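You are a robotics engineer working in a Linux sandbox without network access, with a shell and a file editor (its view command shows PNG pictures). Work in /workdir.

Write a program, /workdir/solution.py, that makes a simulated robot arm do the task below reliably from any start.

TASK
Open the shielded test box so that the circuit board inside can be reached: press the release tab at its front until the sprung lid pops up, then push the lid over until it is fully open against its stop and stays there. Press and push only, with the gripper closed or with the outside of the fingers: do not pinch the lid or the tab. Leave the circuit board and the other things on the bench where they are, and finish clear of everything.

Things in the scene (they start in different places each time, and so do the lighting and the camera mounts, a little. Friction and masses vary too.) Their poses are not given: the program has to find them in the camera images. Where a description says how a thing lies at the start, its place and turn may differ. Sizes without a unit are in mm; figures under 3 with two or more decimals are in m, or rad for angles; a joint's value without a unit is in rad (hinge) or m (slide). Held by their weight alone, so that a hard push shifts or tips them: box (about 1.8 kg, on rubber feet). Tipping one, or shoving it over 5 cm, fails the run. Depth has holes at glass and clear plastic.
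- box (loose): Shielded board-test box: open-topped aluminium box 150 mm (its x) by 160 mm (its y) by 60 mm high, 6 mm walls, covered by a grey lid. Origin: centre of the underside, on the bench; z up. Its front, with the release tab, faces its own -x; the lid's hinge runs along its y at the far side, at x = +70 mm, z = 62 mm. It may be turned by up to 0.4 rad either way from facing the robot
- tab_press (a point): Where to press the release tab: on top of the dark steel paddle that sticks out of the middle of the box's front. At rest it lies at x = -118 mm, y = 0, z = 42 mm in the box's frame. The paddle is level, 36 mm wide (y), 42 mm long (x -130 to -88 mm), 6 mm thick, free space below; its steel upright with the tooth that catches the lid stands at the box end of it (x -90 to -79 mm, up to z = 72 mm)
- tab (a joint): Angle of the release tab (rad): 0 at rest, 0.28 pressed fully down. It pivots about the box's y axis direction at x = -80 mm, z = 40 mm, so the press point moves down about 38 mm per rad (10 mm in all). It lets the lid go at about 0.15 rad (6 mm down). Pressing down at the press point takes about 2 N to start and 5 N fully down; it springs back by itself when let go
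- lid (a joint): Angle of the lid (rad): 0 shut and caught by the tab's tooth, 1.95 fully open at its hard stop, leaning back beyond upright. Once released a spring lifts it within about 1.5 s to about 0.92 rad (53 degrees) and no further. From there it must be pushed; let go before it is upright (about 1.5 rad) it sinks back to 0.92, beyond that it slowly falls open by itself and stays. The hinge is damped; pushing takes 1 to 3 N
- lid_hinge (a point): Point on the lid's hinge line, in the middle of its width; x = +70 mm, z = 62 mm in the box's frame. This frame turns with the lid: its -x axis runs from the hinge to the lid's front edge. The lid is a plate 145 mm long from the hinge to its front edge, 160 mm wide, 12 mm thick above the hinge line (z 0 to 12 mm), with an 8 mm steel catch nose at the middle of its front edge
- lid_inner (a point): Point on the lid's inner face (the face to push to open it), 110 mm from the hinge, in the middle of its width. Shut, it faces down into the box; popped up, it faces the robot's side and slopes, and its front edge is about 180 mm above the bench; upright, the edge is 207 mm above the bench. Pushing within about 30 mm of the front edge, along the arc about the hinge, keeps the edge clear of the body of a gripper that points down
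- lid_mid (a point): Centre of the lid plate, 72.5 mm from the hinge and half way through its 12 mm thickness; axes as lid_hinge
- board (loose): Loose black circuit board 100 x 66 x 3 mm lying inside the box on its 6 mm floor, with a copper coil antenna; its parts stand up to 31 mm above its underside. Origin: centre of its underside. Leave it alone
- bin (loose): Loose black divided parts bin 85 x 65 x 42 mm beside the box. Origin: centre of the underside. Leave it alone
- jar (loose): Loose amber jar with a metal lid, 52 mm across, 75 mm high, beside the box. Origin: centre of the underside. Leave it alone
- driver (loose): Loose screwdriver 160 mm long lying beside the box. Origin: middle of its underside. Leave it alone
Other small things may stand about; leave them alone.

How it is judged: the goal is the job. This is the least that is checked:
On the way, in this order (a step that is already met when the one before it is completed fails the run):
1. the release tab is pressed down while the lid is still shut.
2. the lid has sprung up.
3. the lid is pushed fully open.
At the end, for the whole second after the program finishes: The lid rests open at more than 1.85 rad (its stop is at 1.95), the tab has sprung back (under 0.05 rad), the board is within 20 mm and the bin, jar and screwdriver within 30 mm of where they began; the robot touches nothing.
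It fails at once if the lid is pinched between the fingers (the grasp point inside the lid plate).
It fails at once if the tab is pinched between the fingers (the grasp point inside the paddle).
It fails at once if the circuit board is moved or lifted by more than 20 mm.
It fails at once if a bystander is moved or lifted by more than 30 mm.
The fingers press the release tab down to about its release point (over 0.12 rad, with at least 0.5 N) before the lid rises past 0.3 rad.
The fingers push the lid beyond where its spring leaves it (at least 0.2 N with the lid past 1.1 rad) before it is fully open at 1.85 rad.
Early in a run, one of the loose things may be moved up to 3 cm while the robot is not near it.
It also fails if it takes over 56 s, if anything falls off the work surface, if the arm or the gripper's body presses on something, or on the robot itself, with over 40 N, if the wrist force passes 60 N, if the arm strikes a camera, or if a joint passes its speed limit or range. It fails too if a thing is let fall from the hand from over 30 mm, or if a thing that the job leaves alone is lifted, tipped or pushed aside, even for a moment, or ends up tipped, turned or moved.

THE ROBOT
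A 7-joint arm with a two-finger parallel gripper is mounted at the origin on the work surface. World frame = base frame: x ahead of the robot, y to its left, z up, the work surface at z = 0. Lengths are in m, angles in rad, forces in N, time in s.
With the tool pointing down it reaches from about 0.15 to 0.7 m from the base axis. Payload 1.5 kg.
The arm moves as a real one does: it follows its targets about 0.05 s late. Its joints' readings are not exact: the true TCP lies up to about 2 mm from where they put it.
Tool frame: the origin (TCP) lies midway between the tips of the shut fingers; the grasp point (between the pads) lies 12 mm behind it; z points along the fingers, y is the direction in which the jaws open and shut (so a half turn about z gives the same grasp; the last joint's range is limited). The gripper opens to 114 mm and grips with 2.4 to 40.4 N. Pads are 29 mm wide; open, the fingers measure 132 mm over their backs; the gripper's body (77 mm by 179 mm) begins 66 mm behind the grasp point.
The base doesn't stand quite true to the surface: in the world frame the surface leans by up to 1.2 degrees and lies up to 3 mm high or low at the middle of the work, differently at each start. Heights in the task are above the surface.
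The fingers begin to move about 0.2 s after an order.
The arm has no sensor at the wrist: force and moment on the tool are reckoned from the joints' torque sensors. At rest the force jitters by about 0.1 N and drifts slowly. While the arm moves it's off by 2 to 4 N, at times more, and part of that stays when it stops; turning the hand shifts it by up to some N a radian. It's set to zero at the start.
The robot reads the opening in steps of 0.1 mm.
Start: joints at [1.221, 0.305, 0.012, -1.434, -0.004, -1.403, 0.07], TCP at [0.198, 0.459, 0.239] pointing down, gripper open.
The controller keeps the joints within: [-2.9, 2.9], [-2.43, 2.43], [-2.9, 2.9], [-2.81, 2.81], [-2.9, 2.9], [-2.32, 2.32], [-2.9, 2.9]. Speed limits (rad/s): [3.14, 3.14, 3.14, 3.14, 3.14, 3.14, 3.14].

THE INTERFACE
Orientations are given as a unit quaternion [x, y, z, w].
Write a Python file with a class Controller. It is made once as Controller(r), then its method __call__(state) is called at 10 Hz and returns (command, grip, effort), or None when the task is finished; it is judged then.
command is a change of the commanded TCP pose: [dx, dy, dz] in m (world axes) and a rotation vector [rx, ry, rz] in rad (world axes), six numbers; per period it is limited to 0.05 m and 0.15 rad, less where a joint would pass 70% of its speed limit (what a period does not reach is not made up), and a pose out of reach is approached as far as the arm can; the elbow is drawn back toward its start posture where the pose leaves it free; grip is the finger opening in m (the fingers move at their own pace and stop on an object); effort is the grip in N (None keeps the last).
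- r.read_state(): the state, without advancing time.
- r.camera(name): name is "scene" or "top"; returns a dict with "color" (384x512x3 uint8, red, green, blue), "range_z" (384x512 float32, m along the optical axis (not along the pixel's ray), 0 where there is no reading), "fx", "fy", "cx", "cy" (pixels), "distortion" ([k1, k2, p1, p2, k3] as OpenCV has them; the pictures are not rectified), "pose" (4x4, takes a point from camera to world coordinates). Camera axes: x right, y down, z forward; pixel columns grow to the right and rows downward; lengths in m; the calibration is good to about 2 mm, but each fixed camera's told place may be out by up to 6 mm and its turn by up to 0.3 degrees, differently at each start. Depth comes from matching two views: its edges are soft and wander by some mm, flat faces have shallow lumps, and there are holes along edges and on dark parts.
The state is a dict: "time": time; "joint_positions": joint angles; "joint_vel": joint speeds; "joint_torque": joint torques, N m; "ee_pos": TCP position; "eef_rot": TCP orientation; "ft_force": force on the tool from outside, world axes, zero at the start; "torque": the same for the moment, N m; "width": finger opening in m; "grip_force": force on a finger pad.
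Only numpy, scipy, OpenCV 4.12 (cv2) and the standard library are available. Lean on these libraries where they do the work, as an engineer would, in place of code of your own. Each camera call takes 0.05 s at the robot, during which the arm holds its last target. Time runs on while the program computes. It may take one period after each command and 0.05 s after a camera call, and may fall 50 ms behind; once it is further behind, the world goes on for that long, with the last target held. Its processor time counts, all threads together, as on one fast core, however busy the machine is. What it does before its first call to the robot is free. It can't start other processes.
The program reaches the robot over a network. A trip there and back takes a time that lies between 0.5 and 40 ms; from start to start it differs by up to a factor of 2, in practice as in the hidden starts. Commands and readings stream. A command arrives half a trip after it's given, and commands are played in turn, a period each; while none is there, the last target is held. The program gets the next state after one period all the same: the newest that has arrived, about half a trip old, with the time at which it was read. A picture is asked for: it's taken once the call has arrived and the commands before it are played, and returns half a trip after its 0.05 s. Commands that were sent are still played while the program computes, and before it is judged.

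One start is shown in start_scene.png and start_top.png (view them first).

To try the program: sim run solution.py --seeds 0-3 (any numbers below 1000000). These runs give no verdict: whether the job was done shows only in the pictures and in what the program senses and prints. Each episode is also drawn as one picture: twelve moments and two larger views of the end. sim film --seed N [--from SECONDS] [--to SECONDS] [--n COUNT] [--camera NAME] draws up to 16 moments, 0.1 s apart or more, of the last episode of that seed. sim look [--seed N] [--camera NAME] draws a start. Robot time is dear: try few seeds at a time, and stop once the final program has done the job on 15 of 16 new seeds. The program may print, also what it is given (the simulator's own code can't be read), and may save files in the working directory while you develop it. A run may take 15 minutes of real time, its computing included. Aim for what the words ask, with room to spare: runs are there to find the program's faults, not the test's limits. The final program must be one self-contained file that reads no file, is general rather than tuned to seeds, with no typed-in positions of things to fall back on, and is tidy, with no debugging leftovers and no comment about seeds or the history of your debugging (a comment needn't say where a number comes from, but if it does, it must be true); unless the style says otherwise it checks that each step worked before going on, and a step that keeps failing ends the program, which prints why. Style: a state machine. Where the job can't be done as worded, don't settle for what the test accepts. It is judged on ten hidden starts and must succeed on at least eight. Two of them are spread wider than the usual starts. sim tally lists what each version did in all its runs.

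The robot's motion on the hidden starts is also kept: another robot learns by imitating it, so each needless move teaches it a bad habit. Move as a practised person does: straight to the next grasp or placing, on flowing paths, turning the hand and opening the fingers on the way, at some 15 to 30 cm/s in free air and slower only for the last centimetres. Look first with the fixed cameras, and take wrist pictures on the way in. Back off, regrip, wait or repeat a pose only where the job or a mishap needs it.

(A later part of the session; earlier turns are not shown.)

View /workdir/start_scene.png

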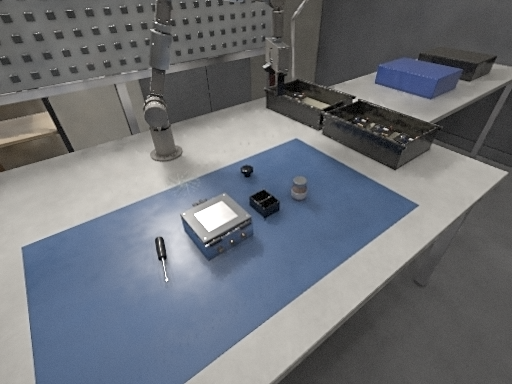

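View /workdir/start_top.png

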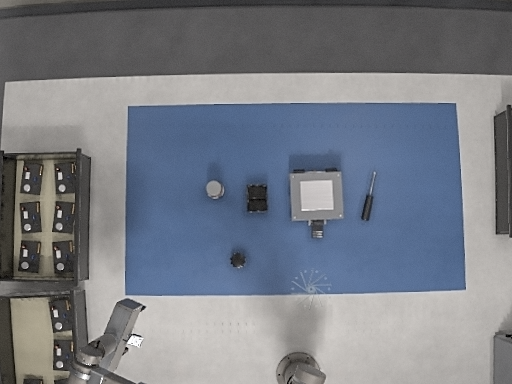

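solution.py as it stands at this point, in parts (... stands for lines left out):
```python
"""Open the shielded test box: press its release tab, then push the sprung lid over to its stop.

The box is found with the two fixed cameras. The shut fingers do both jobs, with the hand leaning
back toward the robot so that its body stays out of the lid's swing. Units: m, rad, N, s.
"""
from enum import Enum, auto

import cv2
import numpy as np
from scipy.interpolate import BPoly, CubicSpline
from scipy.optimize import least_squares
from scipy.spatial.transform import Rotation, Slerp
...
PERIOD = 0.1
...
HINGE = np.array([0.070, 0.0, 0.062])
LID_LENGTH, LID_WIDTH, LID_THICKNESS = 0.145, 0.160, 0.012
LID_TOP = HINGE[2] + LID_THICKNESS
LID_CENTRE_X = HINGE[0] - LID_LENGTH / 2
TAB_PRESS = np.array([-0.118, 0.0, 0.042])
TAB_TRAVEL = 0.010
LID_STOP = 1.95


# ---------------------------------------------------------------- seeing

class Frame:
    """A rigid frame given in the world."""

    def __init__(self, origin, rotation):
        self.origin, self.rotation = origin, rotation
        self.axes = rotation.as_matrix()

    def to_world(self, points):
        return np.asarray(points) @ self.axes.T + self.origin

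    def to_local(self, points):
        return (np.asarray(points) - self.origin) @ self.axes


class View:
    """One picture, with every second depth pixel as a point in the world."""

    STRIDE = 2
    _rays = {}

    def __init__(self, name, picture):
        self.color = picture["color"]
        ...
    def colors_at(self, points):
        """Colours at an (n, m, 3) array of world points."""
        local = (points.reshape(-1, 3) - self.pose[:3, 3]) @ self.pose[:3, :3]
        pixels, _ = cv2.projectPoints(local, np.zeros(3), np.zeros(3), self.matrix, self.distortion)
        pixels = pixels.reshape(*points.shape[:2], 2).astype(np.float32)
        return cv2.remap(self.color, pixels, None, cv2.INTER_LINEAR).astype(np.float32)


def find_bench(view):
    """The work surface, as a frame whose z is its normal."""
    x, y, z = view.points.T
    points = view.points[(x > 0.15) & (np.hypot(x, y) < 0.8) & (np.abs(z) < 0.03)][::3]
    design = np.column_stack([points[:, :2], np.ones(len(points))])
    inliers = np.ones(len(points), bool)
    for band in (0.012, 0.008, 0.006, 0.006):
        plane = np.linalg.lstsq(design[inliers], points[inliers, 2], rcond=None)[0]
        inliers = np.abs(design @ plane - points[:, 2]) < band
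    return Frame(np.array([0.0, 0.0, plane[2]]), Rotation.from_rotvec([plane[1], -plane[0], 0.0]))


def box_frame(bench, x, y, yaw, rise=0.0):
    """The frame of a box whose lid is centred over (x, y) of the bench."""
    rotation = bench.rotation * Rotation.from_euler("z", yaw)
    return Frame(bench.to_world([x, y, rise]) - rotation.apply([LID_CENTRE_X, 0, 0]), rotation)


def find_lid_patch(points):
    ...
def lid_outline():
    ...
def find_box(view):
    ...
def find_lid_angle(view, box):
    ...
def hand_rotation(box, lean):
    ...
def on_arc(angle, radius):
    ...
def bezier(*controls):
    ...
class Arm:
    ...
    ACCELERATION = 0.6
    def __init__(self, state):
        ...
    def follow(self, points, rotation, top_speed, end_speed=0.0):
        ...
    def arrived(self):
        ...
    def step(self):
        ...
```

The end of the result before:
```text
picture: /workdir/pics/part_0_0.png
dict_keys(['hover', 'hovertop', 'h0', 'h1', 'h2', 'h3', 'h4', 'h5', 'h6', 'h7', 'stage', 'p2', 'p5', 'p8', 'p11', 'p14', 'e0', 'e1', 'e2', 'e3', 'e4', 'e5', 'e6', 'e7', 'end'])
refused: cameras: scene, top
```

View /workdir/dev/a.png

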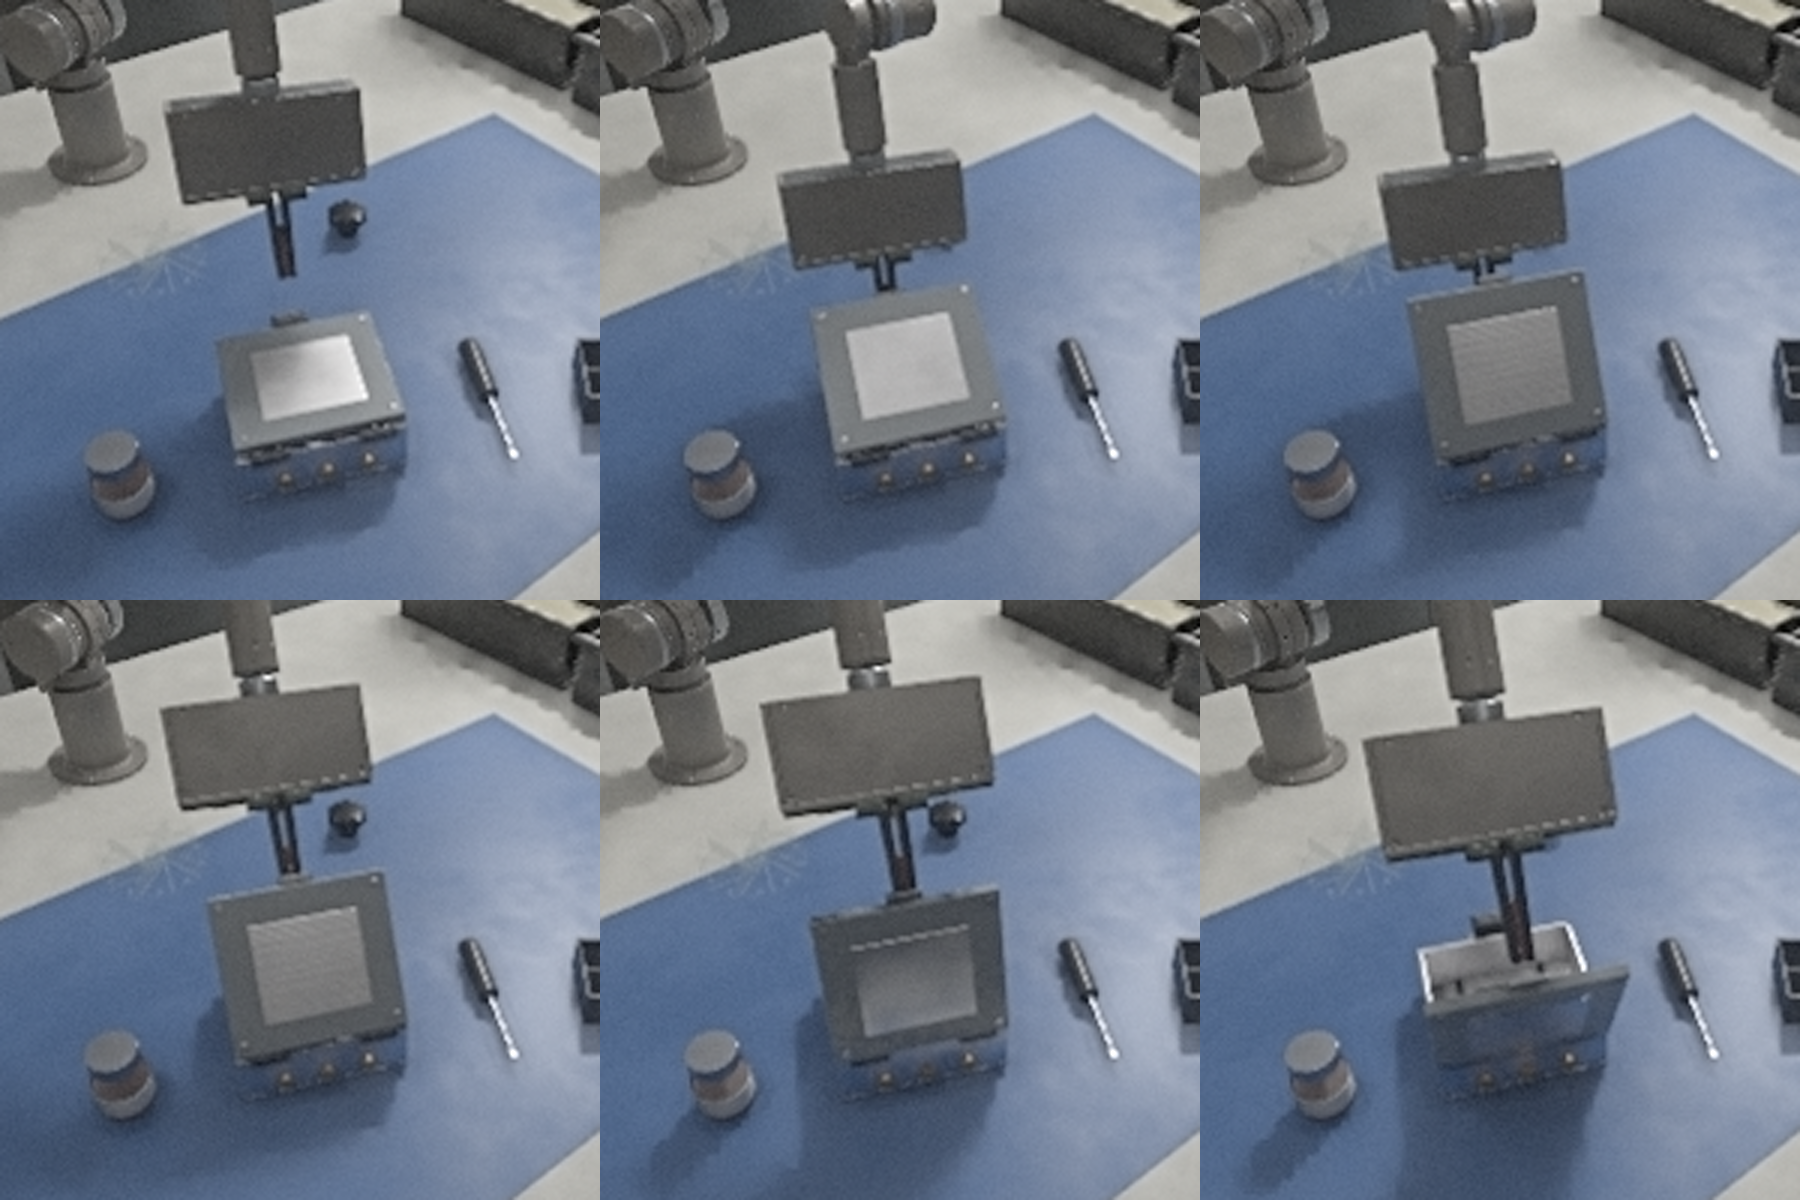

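```bash
cd /workdir; cat > solution.py <<'E'
"""Open the shielded test box: press its release tab, then push the sprung lid over to its stop.

The box and the lid's angle are found with the two fixed cameras. The shut fingers do both jobs,
with the hand leaning back so that its body stays out of the lid's swing. Units: m, rad, N, s.
"""
from enum import Enum, auto

import cv2
import numpy as np
from scipy.interpolate import BPoly
from scipy.optimize import least_squares
from scipy.spatial.transform import Rotation, Slerp

cv2.setNumThreads(1)

# The robot.
PERIOD = 0.1
START_TARGET = np.array([0.198, 0.459, 0.239])
GRIP_EFFORT = 20.0

# The box, in its own frame.
HINGE = np.array([0.070, 0.0, 0.062])
LID_LENGTH, LID_WIDTH, LID_THICKNESS = 0.145, 0.160, 0.012
LID_TOP = HINGE[2] + LID_THICKNESS
LID_CENTRE_X = HINGE[0] - LID_LENGTH / 2
LID_STOP = 1.95
TAB = np.array([-0.118, 0.0, 0.042])

# Fingertip waypoints, in the box's frame.
HOVER = TAB + [0.0, 0.0, 0.065]         # higher than the shut lid
PRESS_START = TAB + [0.0, 0.0, 0.012]
PRESS_LIMIT = TAB - [0.0, 0.0, 0.024]   # the tab's travel, plus the cameras' height error
GATE = TAB + [0.015, 0.0, 0.058]        # just outside the lid's swing
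CLEAR = HINGE + [-0.100, 0.0, 0.175]
PUSH_RADIUS = 0.112
PRESS_LEAN, GATE_LEAN, PUSH_LEAN = 0.25, 0.40, 0.60

# Angles of the fingertip about the hinge.
TOUCH_ANGLE = 0.82
CHECK_ANGLE = 1.42
FINGER_LEAD = 0.09                      # the lid rides about this far ahead of the TCP

# Angles of the lid, as the cameras read them.
LID_RELEASED = 0.06
LID_SPRUNG = 0.60
LID_UPRIGHT = 1.55
LID_OPEN = 1.86
LID_PUSHED = LID_STOP - 0.04            # it settles the last bit itself, so the box is not shoved

FREE_SPEED, NEAR_SPEED, PUSH_SPEED, PRESS_SPEED = 0.27, 0.20, 0.12, 0.025
FORCE_LIMIT = 10.0
MAX_LAG = 0.06
MAX_TRIES = 3


# ---------------------------------------------------------------- seeing

class Frame:
    """A rigid frame given in the world."""

    def __init__(self, origin, rotation):
        self.origin, self.rotation = origin, rotation
        self.axes = rotation.as_matrix()

    def to_world(self, points):
        return np.asarray(points) @ self.axes.T + self.origin

    def to_local(self, points):
        return (np.asarray(points) - self.origin) @ self.axes


class View:
    """One picture, with every second depth pixel as a point in the world."""

    STRIDE = 2
    _rays = {}

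    def __init__(self, name, picture):
        self.color = picture["color"]
        pose = np.asarray(picture["pose"])
        self.camera = Frame(pose[:3, 3], Rotation.from_matrix(pose[:3, :3]))
        self.distortion = np.asarray(picture["distortion"])
        self.matrix = np.array([[picture["fx"], 0, picture["cx"]],
                                [0, picture["fy"], picture["cy"]],
                                [0, 0, 1]])
        depth = picture["range_z"]
        if name not in self._rays:
            rows, cols = np.mgrid[:depth.shape[0]:self.STRIDE, :depth.shape[1]:self.STRIDE]
            pixels = np.stack([cols, rows], -1).reshape(-1, 1, 2).astype(float)
            flat = cv2.undistortPoints(pixels, self.matrix, self.distortion)
            self._rays[name] = cv2.convertPointsToHomogeneous(flat).reshape(-1, 3)
        depth = depth[::self.STRIDE, ::self.STRIDE].ravel()
        seen = depth > 0
        self.points = self.camera.to_world(self._rays[name][seen] * depth[seen, None])

    def colors_at(self, points):
        """Colours at an (n, m, 3) array of world points."""
        local = self.camera.to_local(points.reshape(-1, 3))
        pixels, _ = cv2.projectPoints(local, np.zeros(3), np.zeros(3), self.matrix, self.distortion)
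        pixels = pixels.reshape(*points.shape[:2], 2).astype(np.float32)
        return cv2.remap(self.color, pixels, None, cv2.INTER_LINEAR).astype(np.float32)


def find_bench(view):
    """The work surface, as a frame whose z is its normal."""
    x, y, z = view.points.T
    points = view.points[(x > 0.15) & (np.hypot(x, y) < 0.8) & (np.abs(z) < 0.03)][::3]
    design = np.column_stack([points[:, :2], np.ones(len(points))])
    inliers = np.ones(len(points), bool)
    for band in (0.012, 0.008, 0.006, 0.006):
        plane = np.linalg.lstsq(design[inliers], points[inliers, 2], rcond=None)[0]
        inliers = np.abs(design @ plane - points[:, 2]) < band
    return Frame(np.array([0.0, 0.0, plane[2]]), Rotation.from_rotvec([plane[1], -plane[0], 0.0]))


def box_frame(bench, x, y, yaw, rise):
    """The frame of a box whose lid is centred over (x, y) of the bench."""
    rotation = bench.rotation * Rotation.from_euler("z", yaw)
    return Frame(bench.to_world([x, y, rise]) - rotation.apply([LID_CENTRE_X, 0, 0]), rotation)


def lid_candidates(points):
    """Rough (x, y, yaw, rise) of each lid-sized patch at lid height among bench-frame points."""
    cell, corner, shape = 0.004, np.array([0.1, -0.7]), (200, 350)
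    level = points[np.abs(points[:, 2] - LID_TOP) < 0.012]
    cells = np.round((level[:, :2] - corner) / cell).astype(int)
    cells = cells[np.all((cells >= 0) & (cells < shape), axis=1)]
    grid = np.zeros(shape, np.uint8)
    grid[cells[:, 0], cells[:, 1]] = 1
    grid = cv2.morphologyEx(grid, cv2.MORPH_CLOSE, np.ones((5, 5), np.uint8))
    wider_than_jar = cv2.getStructuringElement(cv2.MORPH_ELLIPSE, (19, 19))
    _, _, stats, centroids = cv2.connectedComponentsWithStats(
        cv2.morphologyEx(grid, cv2.MORPH_OPEN, wider_than_jar))
    areas = stats[:, cv2.CC_STAT_AREA] * cell ** 2
    lid_sized = np.abs(areas / (LID_LENGTH * LID_WIDTH) - 1) < 0.3

    for centre in corner + cell * centroids[lid_sized, ::-1]:
        # Of the turns that leave the front toward the robot, take the one whose outline fits best.
        offsets = corner + cell * np.argwhere(grid) - centre
        offsets = offsets[np.linalg.norm(offsets, axis=1) < 0.12]
        yaws = np.arctan2(centre[1], centre[0]) / 2 + np.linspace(-0.84, 0.84, 57)
        along = np.abs(offsets @ [np.cos(yaws), np.sin(yaws)])
        across = np.abs(offsets @ [-np.sin(yaws), np.cos(yaws)])
        inside = np.minimum(LID_LENGTH / 2 - along, LID_WIDTH / 2 - across)
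        yaw = yaws[np.clip(inside, -cell, cell).sum(axis=0).argmax()]
        middle = np.linalg.norm(level[:, :2] - centre, axis=1) < 0.055
        yield np.array([*centre, yaw, np.median(level[middle, 2]) - LID_TOP])


def fit_lid_edges(view, bench, pose):
    """Refine a rough pose on the lid's colour edges: (share of the outline that fits, box frame)."""
    normals = np.repeat([[1.0, 0.0], [-1.0, 0.0], [0.0, 1.0], [0.0, -1.0]], 15, axis=0)
    along = np.tile(np.linspace(-0.9, 0.9, 15), 4)[:, None]
    outline = (normals + along * normals[:, ::-1]) * [LID_LENGTH / 2, LID_WIDTH / 2]
    jacobian = np.column_stack([normals, outline[:, 0] * normals[:, 1] - outline[:, 1] * normals[:, 0]])
    for reach in (0.016, 0.008):
        steps = np.arange(-reach, reach + 0.0005, 0.001)
        probes = outline[:, None] + steps[:, None] * normals[:, None] + [LID_CENTRE_X, 0]
        probes = np.dstack([probes, np.full(probes.shape[:2], LID_TOP)])
        colors = view.colors_at(box_frame(bench, *pose).to_world(probes))
        contrast = np.linalg.norm(colors[:, 4:] - colors[:, :-4], axis=2)
        edges = steps[2:-2][contrast.argmax(axis=1)]
        fit = least_squares(lambda shift: jacobian @ shift - edges, np.zeros(3), lambda _: jacobian.copy(),
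                            loss="soft_l1", f_scale=0.001, x_scale=[0.01, 0.01, 0.1], max_nfev=15)
        slide = Rotation.from_euler("z", pose[2]).apply([*fit.x[:2], 0])
        pose = pose + [*slide[:2], fit.x[2], 0]
    return np.mean(np.abs(fit.fun) < 0.003), box_frame(bench, *pose)


def find_box(view):
    """The frame of the shut box as this view has it, or None."""
    bench = find_bench(view)
    fits = [fit_lid_edges(view, bench, pose) for pose in lid_candidates(bench.to_local(view.points))]
    share, box = max(fits, key=lambda fit: fit[0], default=(0.0, None))
    return box if share > 0.55 else None


def find_lid_angle(view, box):
    """The lid's angle from whichever face is toward the camera, or None if too little of it is seen."""
    x, y, z = (box.to_local(view.points) - HINGE).T
    radius = np.hypot(x, z)
    beside_fingers = (np.abs(y) > 0.02) & (np.abs(y) < 0.065)
    near = beside_fingers & (radius > 0.06) & (radius < 0.135) & (z > -0.005)
    eye = box.to_local(view.camera.origin) - HINGE
    candidates = np.arange(-0.04, LID_STOP + 0.1, 0.02)[:, None]
    face_height = np.where(candidates < np.arctan2(eye[2], -eye[0]), LID_THICKNESS, 0.0)
    angles = np.arctan2(z[near], -x[near]) - np.arcsin(face_height / radius[near])
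    agree = np.abs(angles - candidates) < 0.05
    best = agree.sum(axis=1).argmax()
    return float(np.median(angles[best, agree[best]])) if agree[best].sum() >= 25 else None


def tab_distance(box, other):
    return np.linalg.norm(box.to_world(TAB) - other.to_world(TAB))


# ---------------------------------------------------------------- moving

def on_arc(angle):
    """The box-frame point of the pushing arc at `angle` up from the shut lid."""
    return HINGE + PUSH_RADIUS * np.array([-np.cos(angle), 0.0, np.sin(angle)])


def arc(start, end):
    return [on_arc(angle) for angle in np.linspace(start, end, 20)]


def bezier(*controls):
    return BPoly(np.array(controls)[:, None], [0, 1])(np.linspace(0, 1, 60))


class Arm:
    """Moves the commanded pose along paths at a smoothly changing speed."""

    ACCELERATION = 0.6

    def __init__(self, state):
        # Commands add to the controller's target, from which the first reading sags by some mm.
        reading = np.array(state["ee_pos"])
        self.position = START_TARGET if np.linalg.norm(reading - START_TARGET) < 0.01 else reading
        self.rotation = Rotation.from_quat(state["eef_rot"])
        self.speed = 0.0

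    def follow(self, points, rotation, top_speed, end_speed):
        self.points = np.vstack([self.position, points])
        self.marks = np.r_[0, np.cumsum(np.linalg.norm(np.diff(self.points, axis=0), axis=1))]
        self.turn = Slerp([0, 1], Rotation.concatenate([self.rotation, rotation]))
        self.remaining = self.marks[-1]
        self.top_speed, self.end_speed = top_speed, end_speed

    @property
    def arrived(self):
        """A path that ends in motion leaves its last part of a step to the next one."""
        return self.remaining <= self.end_speed * PERIOD

    def step(self):
        change = self.ACCELERATION * PERIOD
        room = self.remaining - self.end_speed * PERIOD
        braking = np.sqrt(change ** 2 / 4 + self.end_speed ** 2 + 2 * self.ACCELERATION * room) - change / 2
        self.speed = min(self.speed + change, self.top_speed, max(braking, self.end_speed, 0.01))
        self.remaining = max(self.remaining - self.speed * PERIOD, 0.0)
        done = self.marks[-1] - self.remaining
        position = np.array([np.interp(done, self.marks, axis) for axis in self.points.T])
        rotation = self.turn(done / self.marks[-1])
        command = np.r_[position - self.position, (rotation * self.rotation.inv()).as_rotvec()]
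        self.position, self.rotation = position, rotation
        return command

    def hold(self):
        self.speed = 0.0
        return np.zeros(6)


# ---------------------------------------------------------------- the job

class Phase(Enum):
    SURVEY = auto()
    APPROACH = auto()
    DESCEND = auto()
    PRESS = auto()
    RISE = auto()
    AWAIT_SPRING = auto()
    REACH = auto()
    PUSH = auto()
    PUSH_HOME = auto()
    WITHDRAW = auto()
    CONFIRM = auto()
    DONE = auto()
    FAILED = auto()


class Controller:
    """Each phase's method returns this period's command, or None once it has changed the phase."""

    def __init__(self, r):
        self.robot = r
        self.phase = Phase.SURVEY
        self.state = self.arm = self.box = None
        self.sightings = {}     # the box's frame as each camera has it, with that camera's own error
        self.failures = {}
        self.entered = 0.0
        self.entry_force = np.zeros(3)
        self.handlers = {
            Phase.SURVEY: self.survey, Phase.APPROACH: self.approach, Phase.DESCEND: self.descend,
            Phase.PRESS: self.press, Phase.RISE: self.rise, Phase.AWAIT_SPRING: self.await_spring,
            Phase.REACH: self.reach, Phase.PUSH: self.push, Phase.PUSH_HOME: self.push_home,
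            Phase.WITHDRAW: self.withdraw, Phase.CONFIRM: self.confirm,
        }

    def __call__(self, state):
        self.state = state
        if self.arm is None:
            self.arm = Arm(state)
        if np.linalg.norm(self.arm.position - state["ee_pos"]) > MAX_LAG:
            self.give_up("the arm does not follow its commands")
        while self.phase in self.handlers:
            command = self.handlers[self.phase]()
            if command is not None:
                return command, 0.0, GRIP_EFFORT
        return None

    # Changing phase

    def enter(self, phase):
        self.phase = phase
        self.entered = self.state["time"]
        self.entry_force = np.array(self.state["ft_force"])

    def move(self, phase, points, lean, top_speed, end_speed=0.0):
        """Enter a phase that follows box-frame points: fingers down, jaws across the box, leaning back."""
        rotation = self.box.rotation * Rotation.from_euler("xy", [np.pi, -lean])
        self.arm.follow(self.box.to_world(points), rotation, top_speed, end_speed)
        self.enter(phase)

    def give_up(self, reason):
        print(f"Stopped in {self.phase.name}: {reason}.")
        self.enter(Phase.FAILED)

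    def may_retry(self, reason):
        self.failures[reason] = self.failures.get(reason, 0) + 1
        if self.failures[reason] >= MAX_TRIES:
            self.give_up(f"{reason}, {MAX_TRIES} times")
            return False
        print(f"Trying again: {reason}.")
        return True

    def start_rise(self):
        self.arm.hold()
        self.move(Phase.RISE, bezier(self.tip, [TAB[0], 0, GATE[2] - 0.025], GATE),
                  GATE_LEAN, NEAR_SPEED, 0.15)

    def start_withdrawal(self):
        self.arm.hold()
        self.move(Phase.WITHDRAW, [CLEAR], PUSH_LEAN, NEAR_SPEED)

    # Sensing

    @property
    def tip(self):
        return self.box.to_local(self.arm.position)

    @property
    def waited(self):
        return self.state["time"] - self.entered

    @property
    def blocked(self):
        return np.linalg.norm(self.state["ft_force"] - self.entry_force) > FORCE_LIMIT

    def look(self, name):
        return View(name, self.robot.camera(name))

    def locate_box(self):
        """Find the shut box with both cameras and average them; says whether it was found."""
        found = {name: find_box(self.look(name)) for name in ("scene", "top")}
        found = {name: box for name, box in found.items() if box is not None}
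        boxes = list(found.values())
        if not boxes or tab_distance(boxes[0], boxes[-1]) > 0.035:
            return False
        self.sightings = found
        self.box = Frame(np.mean([box.origin for box in boxes], axis=0),
                         Rotation.concatenate([box.rotation for box in boxes]).mean())
        return True

    def box_unmoved(self):
        name, before = next(iter(self.sightings.items()))
        now = find_box(self.look(name))
        return now is not None and tab_distance(now, before) < 0.004

    def lid_angle(self, cameras=("scene", "top")):
        """The lid's angle from the first of the cameras that sees it; NaN if none does."""
        for name in cameras:
            if name in self.sightings:
                angle = find_lid_angle(self.look(name), self.sightings[name])
                if angle is not None:
                    return angle
        return np.nan

    # The phases

    def survey(self):
        """Find the box and set off for the point above its tab."""
        if not self.locate_box():
            return self.arm.hold() if self.may_retry("the cameras do not find the shut box") else None
        crest = [HOVER[0] - 0.01, 0.0, max(self.tip[2], HOVER[2])]
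        self.move(Phase.APPROACH, bezier(self.tip, crest, HOVER), PRESS_LEAN, FREE_SPEED, 0.08)

    def approach(self):
        """On arriving above the tab, check that the box is still where it was."""
        if not self.arm.arrived:
            return self.arm.step()
        if not self.box_unmoved():
            self.arm.hold()
            if not self.locate_box():
                return self.arm.hold() if self.may_retry("the box is lost from sight") else None
        above_tab = [HOVER[0], 0.0, self.tip[2] - 0.01]
        self.move(Phase.DESCEND, bezier(self.tip, above_tab, above_tab, PRESS_START),
                  PRESS_LEAN, 0.12, PRESS_SPEED)

    def descend(self):
        """Go down to just above the tab."""
        if self.blocked:
            self.start_rise()
        elif self.arm.arrived:
            self.move(Phase.PRESS, [PRESS_LIMIT], PRESS_LEAN, PRESS_SPEED)
        else:
            return self.arm.step()

    def press(self):
        """Press slowly until the lid is seen to lift, or the tab will go no further."""
        may_have_released = self.tip[2] < TAB[2] + 0.002
        if self.blocked or self.arm.arrived or (may_have_released and self.lid_angle() > LID_RELEASED):
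            self.start_rise()
        else:
            return self.arm.step()

    def rise(self):
        """Let go of the tab and come up in front of the lid while it springs."""
        if not self.arm.arrived:
            return self.arm.step()
        self.enter(Phase.AWAIT_SPRING)

    def await_spring(self):
        """Go in under the lid only once it is up; if it stays shut, press again."""
        angle = self.lid_angle()
        if angle > LID_SPRUNG:
            touch = on_arc(TOUCH_ANGLE)
            path = bezier(self.tip, self.tip + [0.018, 0, 0.028], touch - [0.035, 0, 0.016], touch)
            self.move(Phase.REACH, path, PUSH_LEAN, NEAR_SPEED, PUSH_SPEED)
        elif self.waited < (0.3 if angle < LID_RELEASED else 2.0):
            return self.arm.hold()
        elif self.may_retry("the lid did not spring up"):
            self.enter(Phase.SURVEY)

    def reach(self):
        """Bring the fingertips to the lid's inner face."""
        if self.blocked:
            self.start_withdrawal()
        elif self.arm.arrived:
            self.move(Phase.PUSH, arc(TOUCH_ANGLE, CHECK_ANGLE), PUSH_LEAN, PUSH_SPEED, PUSH_SPEED)
        else:
            return self.arm.step()

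    def push(self):
        """Push along the arc; near upright, see how far the lid has left to go."""
        if self.blocked:
            self.start_withdrawal()
        elif self.arm.arrived:
            x, _, z = self.tip - HINGE
            finger = np.arctan2(z, -x)
            lead = self.lid_angle(["scene"]) - finger
            if not abs(lead - FINGER_LEAD) < 0.15:
                lead = FINGER_LEAD + 0.05
            self.move(Phase.PUSH_HOME, arc(finger, LID_PUSHED - lead), PUSH_LEAN, PUSH_SPEED)
        else:
            return self.arm.step()

    def push_home(self):
        """Carry the lid over to its stop."""
        if self.blocked or self.arm.arrived:
            self.start_withdrawal()
        else:
            return self.arm.step()

    def withdraw(self):
        """Draw the hand back, clear of the lid's swing."""
        if not self.arm.arrived:
            return self.arm.step()
        self.enter(Phase.CONFIRM)

    def confirm(self):
        """Finish if the lid rests open; if it has sunk back, go round its edge and push again."""
        angle = self.lid_angle(["top", "scene"])
        if angle > LID_OPEN:
            print(f"Done: the lid rests open at {angle:.2f} rad.")
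            self.enter(Phase.DONE)
        elif self.waited < (3.0 if angle > LID_UPRIGHT else 1.0):
            return self.arm.hold()
        elif self.may_retry("the lid is not seen resting open"):
            self.move(Phase.RISE, bezier(self.tip, [TAB[0], 0, CLEAR[2]], GATE), GATE_LEAN, NEAR_SPEED)
E
cat > dev/log.py <<'E'

import pickle, time
np.set_printoptions(precision=1,suppress=True,linewidth=200)
_C=Controller
_fl=fit_lid_edges
NOTES=[]
def fit_lid_edges(v,b,p):
    o=_fl(v,b,p); NOTES.append('fit %.2f %s %.2f'%(o[0],o[1].origin*1e3,o[1].rotation.as_rotvec()[2])); return o
_fa=find_lid_angle
def find_lid_angle(v,b):
    a=_fa(v,b); NOTES.append('lid[%s] %s'%('top' if v.camera.origin[2]>1 else 'sc',a if a is None else round(a,3))); return a
class Controller(_C):
    rows=[]
    def __call__(s,st):
        ph=s.phase
        o=_C.__call__(s,st)
        b=s.box
        if b is not None:
            s.rows.append((st['time'],s.phase.name,s.tip*1e3,b.to_local(st['ee_pos'])*1e3,st['ft_force']@b.axes,np.array(st['joint_positions'])))
            if VERBOSE or NOTES or ph!=s.phase:
                r=s.rows[-1];print('%5.2f %-9s'%r[:2],'ref',r[2],'at',r[3],'F',r[4],'; '.join(NOTES));NOTES.clear()
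        if o is None:
            q=np.array([r[5] for r in s.rows]);print('q',q.min(0),q.max(0))
            for n in s.sightings:
                find_lid_angle(s.look(n),s.sightings[n])
            print(NOTES)
        return o
E
mk(){ (cat solution.py; echo "VERBOSE=$1"; cat dev/log.py) > dev/run$1.py; }; mk 0; mk 1
sim run dev/run1.py --seeds 1; sim run dev/run0.py --seeds 2-4
```

```text
seed 1: ran (8.82 s)
  peaks (forces smoothed over 0.04 s; joint_speed as a share of its limit): {'wrist_N': 4.17, 'joint_speed': 0.21}
  printed:
     0.00 APPROACH  ref [-199.5  525.3  230.6] at [-203.5  533.1  228. ] F [0. 0. 0.] fit 0.90 [570.3  25.   -0.9] 0.35; fit 0.93 [561.5  37.    1.7] 0.35
     0.21 APPROACH  ref [-197.9  513.4  230.5] at [-203.6  531.4  228.6] F [-0.1  0.8 -1.1] 
     0.31 APPROACH  ref [-195.4  495.6  230.4] at [-201.4  521.9  229.3] F [0.  1.5 0.8] 
     0.41 APPROACH  ref [-192.2  471.8  230.2] at [-197.9  505.7  229.7] F [-0.1  2.6  0.7] 
     0.51 APPROACH  ref [-188.5  445.   229.7] at [-194.5  484.4  229.7] F [0.1 0.8 0.9] 
     0.61 APPROACH  ref [-184.8  418.3  229. ] at [-191.2  458.   229.6] F [2.2 0.  0.9] 
     0.71 APPROACH  ref [-181.1  391.6  228.1] at [-188.4  430.   229.2] F [-0.8  1.5 -0.7] 
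     0.81 APPROACH  ref [-177.4  364.9  227. ] at [-184.8  403.7  228.4] F [0.1 1.4 0.2] 
     0.91 APPROACH  ref [-173.6  338.2  225.5] at [-181.   377.   227.4] F [1.2 1.7 0.5] 
     1.01 APPROACH  ref [-169.9  311.5  223.8] at [-177.3  350.3  226.2] F [-1.  -0.2 -0.5] 
     1.11 APPROACH  ref [-166.1  284.8  221.7] at [-173.5  323.7  224.6] F [ 0.3  1.5 -0.6] 
     1.21 APPROACH  ref [-162.2  258.2  219.2] at [-169.7  297.1  222.7] F [-0.2  0.5  0.4] 
     1.31 APPROACH  ref [-158.4  231.7  216.3] at [-165.7  270.2  220.4] F [0.3 1.9 0.2] 
     1.41 APPROACH  ref [-154.5  205.2  212.9] at [-161.9  243.8  217.7] F [-0.2  0.5 -0.7] 
     1.51 APPROACH  ref [-150.6  178.8  208.8] at [-158.1  217.4  214.5] F [-0.4  0.7 -0.5] 
     1.61 APPROACH  ref [-146.6  152.5  203.9] at [-154.4  191.3  211.6] F [-0.2  1.6 -0.2] 
     1.71 APPROACH  ref [-142.6  126.4  198.2] at [-150.3  165.   207.8] F [-0.9  0.3 -0. ] 
     1.81 APPROACH  ref [-138.5  100.7  191.2] at [-146.3  139.1  202.7] F [-1.4  1.1 -0.3] 
     1.91 APPROACH  ref [-134.4   75.4  182.6] at [-142.1  113.5  196.3] F [-1.1  0.3  1. ] 
     2.01 APPROACH  ref [-130.2   51.1  171.7] at [-138.2   88.3  188.3] F [-0.6  1.2 -0.6] 
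     2.11 APPROACH  ref [-126.    28.5  157.6] at [-134.1   63.8  178.4] F [-0.3 -0.3  1.3] 
     2.21 APPROACH  ref [-122.4   12.   141.3] at [-129.2   40.2  166.3] F [0.3 0.8 0.6] 
     2.31 APPROACH  ref [-120.     3.5  126.1] at [-126.1   18.4  151.3] F [-1.7  0.5 -0.5] 
     2.41 APPROACH  ref [-118.7    0.6  115. ] at [-124.6    3.7  135.5] F [-2.   1.9 -0.1] 
     2.51 APPROACH  ref [-118.     0.   107.1] at [-122.3    0.1  122.1] F [-2.6  1.7 -0.7] 
     2.61 DESCEND   ref [-118.     0.    95.1] at [-120.9   -1.5  112.7] F [-2.2  0.9 -0.4] fit 0.80 [570.4  24.9  -1.1] 0.36
     2.76 DESCEND   ref [-118.     0.    83.1] at [-117.3   -0.6  102.6] F [-0.4 -0.2  0.8] 
     2.86 DESCEND   ref [-118.     0.    71.1] at [-117.6    1.7   89.4] F [-1.   0.3 -0.4] 
     2.96 DESCEND   ref [-118.     0.    60.3] at [-117.7    1.4   77.2] F [-1.4  0.   0.5] 
     3.06 DESCEND   ref [-118.     0.    55.5] at [-117.8    1.5   65.7] F [-1.7  1.3  0.9] 
     3.16 PRESS     ref [-118.    0.   53.] at [-118.2    1.4   57.6] F [-1.   0.  -0.5] 
     3.26 PRESS     ref [-118.     0.    50.5] at [-117.7    0.8   54.1] F [-1.   0.4 -0.7] 
     3.36 PRESS     ref [-118.    0.   48.] at [-117.4    0.5   51.6] F [-2.   1.7  0.1] 
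     3.46 PRESS     ref [-118.     0.    45.5] at [-117.5    0.2   49. ] F [-1.7  0.7  1.1] 
     3.56 PRESS     ref [-118.    0.   43.] at [-117.6    0.    46.3] F [-0.1  1.5 -0.7] 
     3.66 PRESS     ref [-118.     0.    40.5] at [-117.7   -0.1   44. ] F [-2.4  1.5  1.6] lid[sc] -0.001
     3.81 PRESS     ref [-118.    0.   38.] at [-117.6   -0.1   41.5] F [-2.6  2.9  1.1] lid[sc] -0.001
     3.96 PRESS     ref [-118.     0.    35.5] at [-117.5   -0.1   39. ] F [-2.6  1.5  3.4] lid[sc] 0.003
     4.12 RISE      ref [-117.9    0.    41.5] at [-117.2   -0.1   36.5] F [-1.3  1.1  2.4] lid[sc] 0.218
     4.27 RISE      ref [-117.2    0.    53.5] at [-117.3   -0.1   36.6] F [-1.2  1.5  2.1] 
     4.37 RISE      ref [-114.3    0.    71.2] at [-117.8   -0.1   44.9] F [-1.6  1.  -0.3] 
     4.47 RISE      ref [-109.    0.   88.] at [-117.1   -0.2   59.2] F [-2.9  0.8 -1.8] 
     4.57 REACH     ref [-95.4   0.  102.6] at [-112.7   -0.9   77. ] F [-0.4 -0.1 -1.2] lid[sc] 0.697
     4.72 REACH     ref [-78.6   0.  113.4] at [-107.1   -0.4   90.2] F [-3.5  1.5 -1.8] 
     4.82 REACH     ref [-60.5   0.  122. ] at [-89.1  -1.6 105.1] F [-1.8 -0.6 -0.9] 
     4.92 REACH     ref [-42.    0.  129.5] at [-69.8  -0.  116.6] F [-2.7  0.8 -2. ] 
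     5.02 REACH     ref [-24.6   0.  136.3] at [-50.1   0.7 127. ] F [-0.4  0.9  1.2] 
     5.12 REACH     ref [-12.9   0.  141. ] at [-31.8   1.9 134.3] F [-1.5  1.2 -0.5] 
     5.22 PUSH      ref [ -2.7  -0.  147.2] at [-17.2   2.1 139.9] F [-1.2  1.8 -1.2] 
     5.32 PUSH      ref [  6.8   0.  154.5] at [ -8.5   0.4 143.5] F [-3.2  1.9 -0.8] 
     5.42 PUSH      ref [ 17.1  -0.  160.7] at [  1.2   0.  149.5] F [-2.6  0.3 -3.9] 
     5.52 PUSH      ref [ 27.9  -0.  165.8] at [ 10.9  -0.3 155.8] F [-1.8  1.6 -3.1] 
     5.62 PUSH      ref [ 39.3   0.  169.7] at [ 21.5  -0.7 161.4] F [-4.2  0.7 -3. ] 
     5.72 PUSH      ref [ 51.    0.  172.4] at [ 32.7  -1.  166.1] F [-4.   0.6 -3.3] 
     5.82 PUSH_HOME ref [ 62.9   0.  173.8] at [ 44.4  -1.2 169.5] F [-3.3  1.2 -2.9] lid[sc] 1.429
     5.97 PUSH_HOME ref [ 74.9  -0.  173.9] at [ 56.8  -1.1 172.5] F [-4.5  1.5 -1.5] 
     6.07 PUSH_HOME ref [ 86.8   0.  172.7] at [ 68.8  -1.4 173.1] F [-2.1  0.7 -1.9] 
     6.17 PUSH_HOME ref [ 98.5   0.  170.3] at [ 81.   -1.5 172.7] F [-4.3 -0.3 -0.8] 
     6.27 PUSH_HOME ref [104.2   0.  168.6] at [ 93.2  -1.5 171.2] F [-4.2  1.2 -2. ] 
     6.37 WITHDRAW  ref [ 98.9  -0.  171.4] at [102.7  -0.2 169.4] F [-2.2 -0.3 -1.8] 
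     6.47 WITHDRAW  ref [ 88.2  -0.  176.8] at [103.1  -0.3 169.4] F [-2.4  0.2 -2.1] 
     6.57 WITHDRAW  ref [ 72.1   0.  185. ] at [ 96.5   2.2 172.6] F [-1.4  0.8 -2. ] 
     6.67 WITHDRAW  ref [ 54.3  -0.  194.1] at [ 82.5   2.4 179.6] F [-2.3  0.9 -0.6] 
     6.77 WITHDRAW  ref [ 36.5   0.  203.1] at [ 65.8   2.3 189.1] F [-1.1  0.9 -0.6] 
     6.87 WITHDRAW  ref [ 18.7  -0.  212.2] at [ 48.1   2.5 198.8] F [-0.9  1.4 -1.3] 
     6.97 WITHDRAW  ref [  0.9   0.  221.3] at [ 30.3   2.3 208.2] F [-0.4  0.6 -1.6] 
     7.07 WITHDRAW  ref [-14.8  -0.  229.3] at [ 12.4   2.2 217.5] F [-3.1 -0.5 -0.4] 
     7.17 WITHDRAW  ref [-25.2   0.  234.5] at [ -4.4   1.6 226.3] F [-1.1  1.2 -2.5] 
     7.27 WITHDRAW  ref [-30.  -0. 237.] at [-17.9   0.1 233.2] F [-2.3 -0.3 -0.8] 
    Done: the lid rests open at 1.96 rad.
     7.37 DONE      ref [-30.  -0. 237.] at [-27.   -1.9 236.6] F [-1.3 -0.2  0.3] lid[top] 1.961
    q [ 0.1  0.  -0.4 -2.  -0.  -1.4 -0.7] [ 1.2  0.4  0.  -1.4  0.5 -0.5  0.1]
    ['lid[sc] None', 'lid[top] 1.948']
seed 1 drawn, picture: /workdir/pics/film_8_1.png
1 run
seed 2: ran (9.44 s)
  peaks (forces smoothed over 0.04 s; joint_speed as a share of its limit): {'wrist_N': 3.4, 'joint_speed': 0.18}
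  printed:
     0.00 APPROACH  ref [-573.2  384.7  230.3] at [-581.1  387.1  227.7] F [0. 0. 0.] fit 0.98 [615.3 -92.2  -4.1] -0.34; fit 0.98 [622.4 -92.9   6.8] -0.33
     2.81 DESCEND   ref [-118.     0.    97.3] at [-119.2   -3.8  114.8] F [-0.9 -1.9  0.2] fit 0.95 [614.8 -91.9  -4.5] -0.33
     3.36 PRESS     ref [-118.     0.    53.3] at [-118.9    1.2   58.3] F [-1.  -0.2 -0.1] 
     3.86 PRESS     ref [-118.     0.    40.8] at [-117.7    0.1   44.1] F [-0.8 -1.1  1.2] lid[sc] 0.0
     4.01 PRESS     ref [-118.     0.    38.3] at [-117.4    0.1   41.7] F [ 0.2 -1.4  0.7] lid[sc] -0.007
     4.17 PRESS     ref [-118.     0.    35.8] at [-117.4    0.1   39.5] F [-1.8 -2.   3.4] lid[sc] -0.002
     4.32 PRESS     ref [-118.     0.    33.3] at [-117.4    0.1   36.9] F [-0.5 -1.   3.1] lid[sc] -0.002
     4.47 PRESS     ref [-118.     0.    30.8] at [-117.2    0.1   34.4] F [-0.3 -0.4  3.6] lid[sc] -0.002
     4.62 RISE      ref [-117.9    0.    36.8] at [-116.9    0.1   32. ] F [-1.  -1.6  4. ] lid[sc] 0.267
     5.17 REACH     ref [-89.9   0.  112.7] at [-108.9   -0.1   88.8] F [-0.1 -1.8  0.4] lid[sc] 0.79
     5.83 PUSH      ref [  1.7   0.  150.8] at [-13.4   0.4 141.2] F [-3.  -2.4  1.3] 
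     6.33 PUSH_HOME ref [ 56.6  -0.  173.2] at [ 38.7  -1.7 168.2] F [-2.1 -1.6 -1.8] lid[sc] 1.415
     6.98 WITHDRAW  ref [ 94.3   0.  172.8] at [100.   -1.4 169.8] F [-1.6 -1.8  0.6] 
    Done: the lid rests open at 1.95 rad.
     7.98 DONE      ref [-30.  -0. 237.] at [-27.5   1.7 236.9] F [ 0.6 -2.1  0.6] lid[top] 1.954
    q [ 0.1  0.1 -0.5 -2.  -0.2 -1.4  0.1] [ 1.2  0.5  0.  -1.4  0.1 -0.4  0.5]
    ['lid[sc] 1.947', 'lid[top] 1.939']
seed 3: ran (9.24 s)
  peaks (forces smoothed over 0.04 s; joint_speed as a share of its limit): {'wrist_N': 3.2, 'joint_speed': 0.23}
  printed:
     0.00 APPROACH  ref [-348.2  578.7  245.6] at [-351.4  584.9  244.9] F [0. 0. 0.] fit 0.92 [591.8 -98.1  -3.6] 0.07; fit 0.98 [ 590.  -101.7    1.5] 0.07
     2.91 DESCEND   ref [-118.1    0.    99.5] at [-119.8   -0.8  118.2] F [-0.8 -1.8 -2.2] fit 0.92 [592.5 -98.3  -3.2] 0.06
     3.56 PRESS     ref [-118.     0.    51.5] at [-117.6    1.3   55.3] F [-0.8 -0.4 -1.4] 
     4.06 PRESS     ref [-118.    0.   39.] at [-117.7   -0.1   42.5] F [-1.3 -1.2  2. ] lid[sc] 0.001
     4.22 PRESS     ref [-118.     0.    36.5] at [-117.6   -0.    40. ] F [-0.8 -1.1  2.5] lid[sc] -0.003
     4.37 PRESS     ref [-118.    0.   34.] at [-117.5   -0.    37.5] F [-1.8 -1.9  2.8] lid[sc] 0.001
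     4.52 RISE      ref [-117.9    0.    40. ] at [-117.2   -0.    35. ] F [-1.5 -1.2  3.5] lid[sc] 0.197
     4.97 REACH     ref [-95.8   0.  101.6] at [-113.5   -0.2   75.4] F [-1.9 -0.9 -1.7] lid[sc] 0.637
     5.62 PUSH      ref [ -3.   0. 147.] at [-17.7   1.5 139.8] F [-0.4 -1.5 -1.1] 
     6.22 PUSH_HOME ref [ 62.5   0.  173.7] at [ 44.   -0.6 169.3] F [-2.4 -1.8 -2.2] lid[sc] 1.436
     6.78 WITHDRAW  ref [ 97.8   0.  171.7] at [101.3  -0.4 169.5] F [-1.3 -1.8 -1.7] 
    Done: the lid rests open at 1.96 rad.
     7.78 DONE      ref [-30.   0. 237.] at [-26.2   0.8 236.6] F [-0.  -1.3 -2.1] lid[top] 1.963
    q [-0.1 -0.  -0.5 -2.  -0.  -1.4 -0.6] [ 1.2  0.4  0.  -1.4  0.5 -0.4  0.1]
    ['lid[sc] 1.921', 'lid[top] 1.939']
seed 4: ran (9.25 s)
  peaks (forces smoothed over 0.04 s; joint_speed as a share of its limit): {'wrist_N': 3.43, 'joint_speed': 0.17}
  printed:
     0.00 APPROACH  ref [-512.6  300.4  227.6] at [-520.9  303.4  225.1] F [0. 0. 0.] fit 0.97 [585.7   0.   10.4] -0.33; fit 1.00 [580.6   1.9   3.9] -0.34
     2.41 DESCEND   ref [-118.1    0.   100.1] at [-118.5   -4.1  117.9] F [-0.4  3.2 -0.3] fit 0.95 [585.8  -0.1  10.6] -0.33
     3.06 PRESS     ref [-118.     0.    51.8] at [-118.4    0.5   55.4] F [ 0.3  3.1 -0.4] 
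     3.56 PRESS     ref [-118.     0.    39.3] at [-117.7    0.1   42.5] F [1.1 4.3 0.2] lid[sc] -0.01
     3.72 PRESS     ref [-118.     0.    36.8] at [-117.8   -0.    40.1] F [-0.4  3.   2.3] lid[sc] -0.009
     3.87 PRESS     ref [-118.     0.    34.3] at [-117.8   -0.    37.7] F [-0.9  4.3  1.9] lid[sc] -0.005
     4.03 PRESS     ref [-118.     0.    31.8] at [-117.6   -0.    35.2] F [-0.8  3.6  2.4] lid[sc] -0.009
     4.17 PRESS     ref [-118.     0.    29.3] at [-117.4   -0.    32.7] F [-1.5  1.4  3.2] lid[sc] 0.057
     4.33 RISE      ref [-117.9    0.    35.3] at [-117.1   -0.    30.3] F [1.4 2.3 3.8] lid[sc] 0.299
     4.88 REACH     ref [-90.5   0.  111.7] at [-109.7   -0.    87.3] F [ 0.2  3.9 -0.8] lid[sc] 0.767
     5.53 PUSH      ref [  1.2  -0.  150.4] at [-13.1  -0.8 140.8] F [ 0.1  4.3 -1.3] 
     6.03 PUSH_HOME ref [ 56.   -0.  173.1] at [ 38.2  -1.4 168.1] F [-0.8  5.2 -3.7] lid[sc] 1.354
     6.69 WITHDRAW  ref [100.2   0.  170.9] at [105.2  -2.3 168.5] F [ 1.3  3.4 -1.7] 
    Done: the lid rests open at 1.96 rad.
     7.79 DONE      ref [-30.  -0. 237.] at [-29.4   0.8 237.5] F [ 1.9  5.  -2.2] lid[top] 1.957
    q [ 0.3  0.1 -0.5 -2.  -0.4 -1.4  0.1] [ 1.2  0.5  0.  -1.4  0.  -0.5  0.8]
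    ['lid[sc] 1.926', 'lid[top] 1.948']
seed 2 drawn, picture: /workdir/pics/film_11_2.png
seed 3 drawn, picture: /workdir/pics/film_11_3.png
seed 4 drawn, picture: /workdir/pics/film_11_4.png
3 run
```

View /workdir/pics/film_8_1.png

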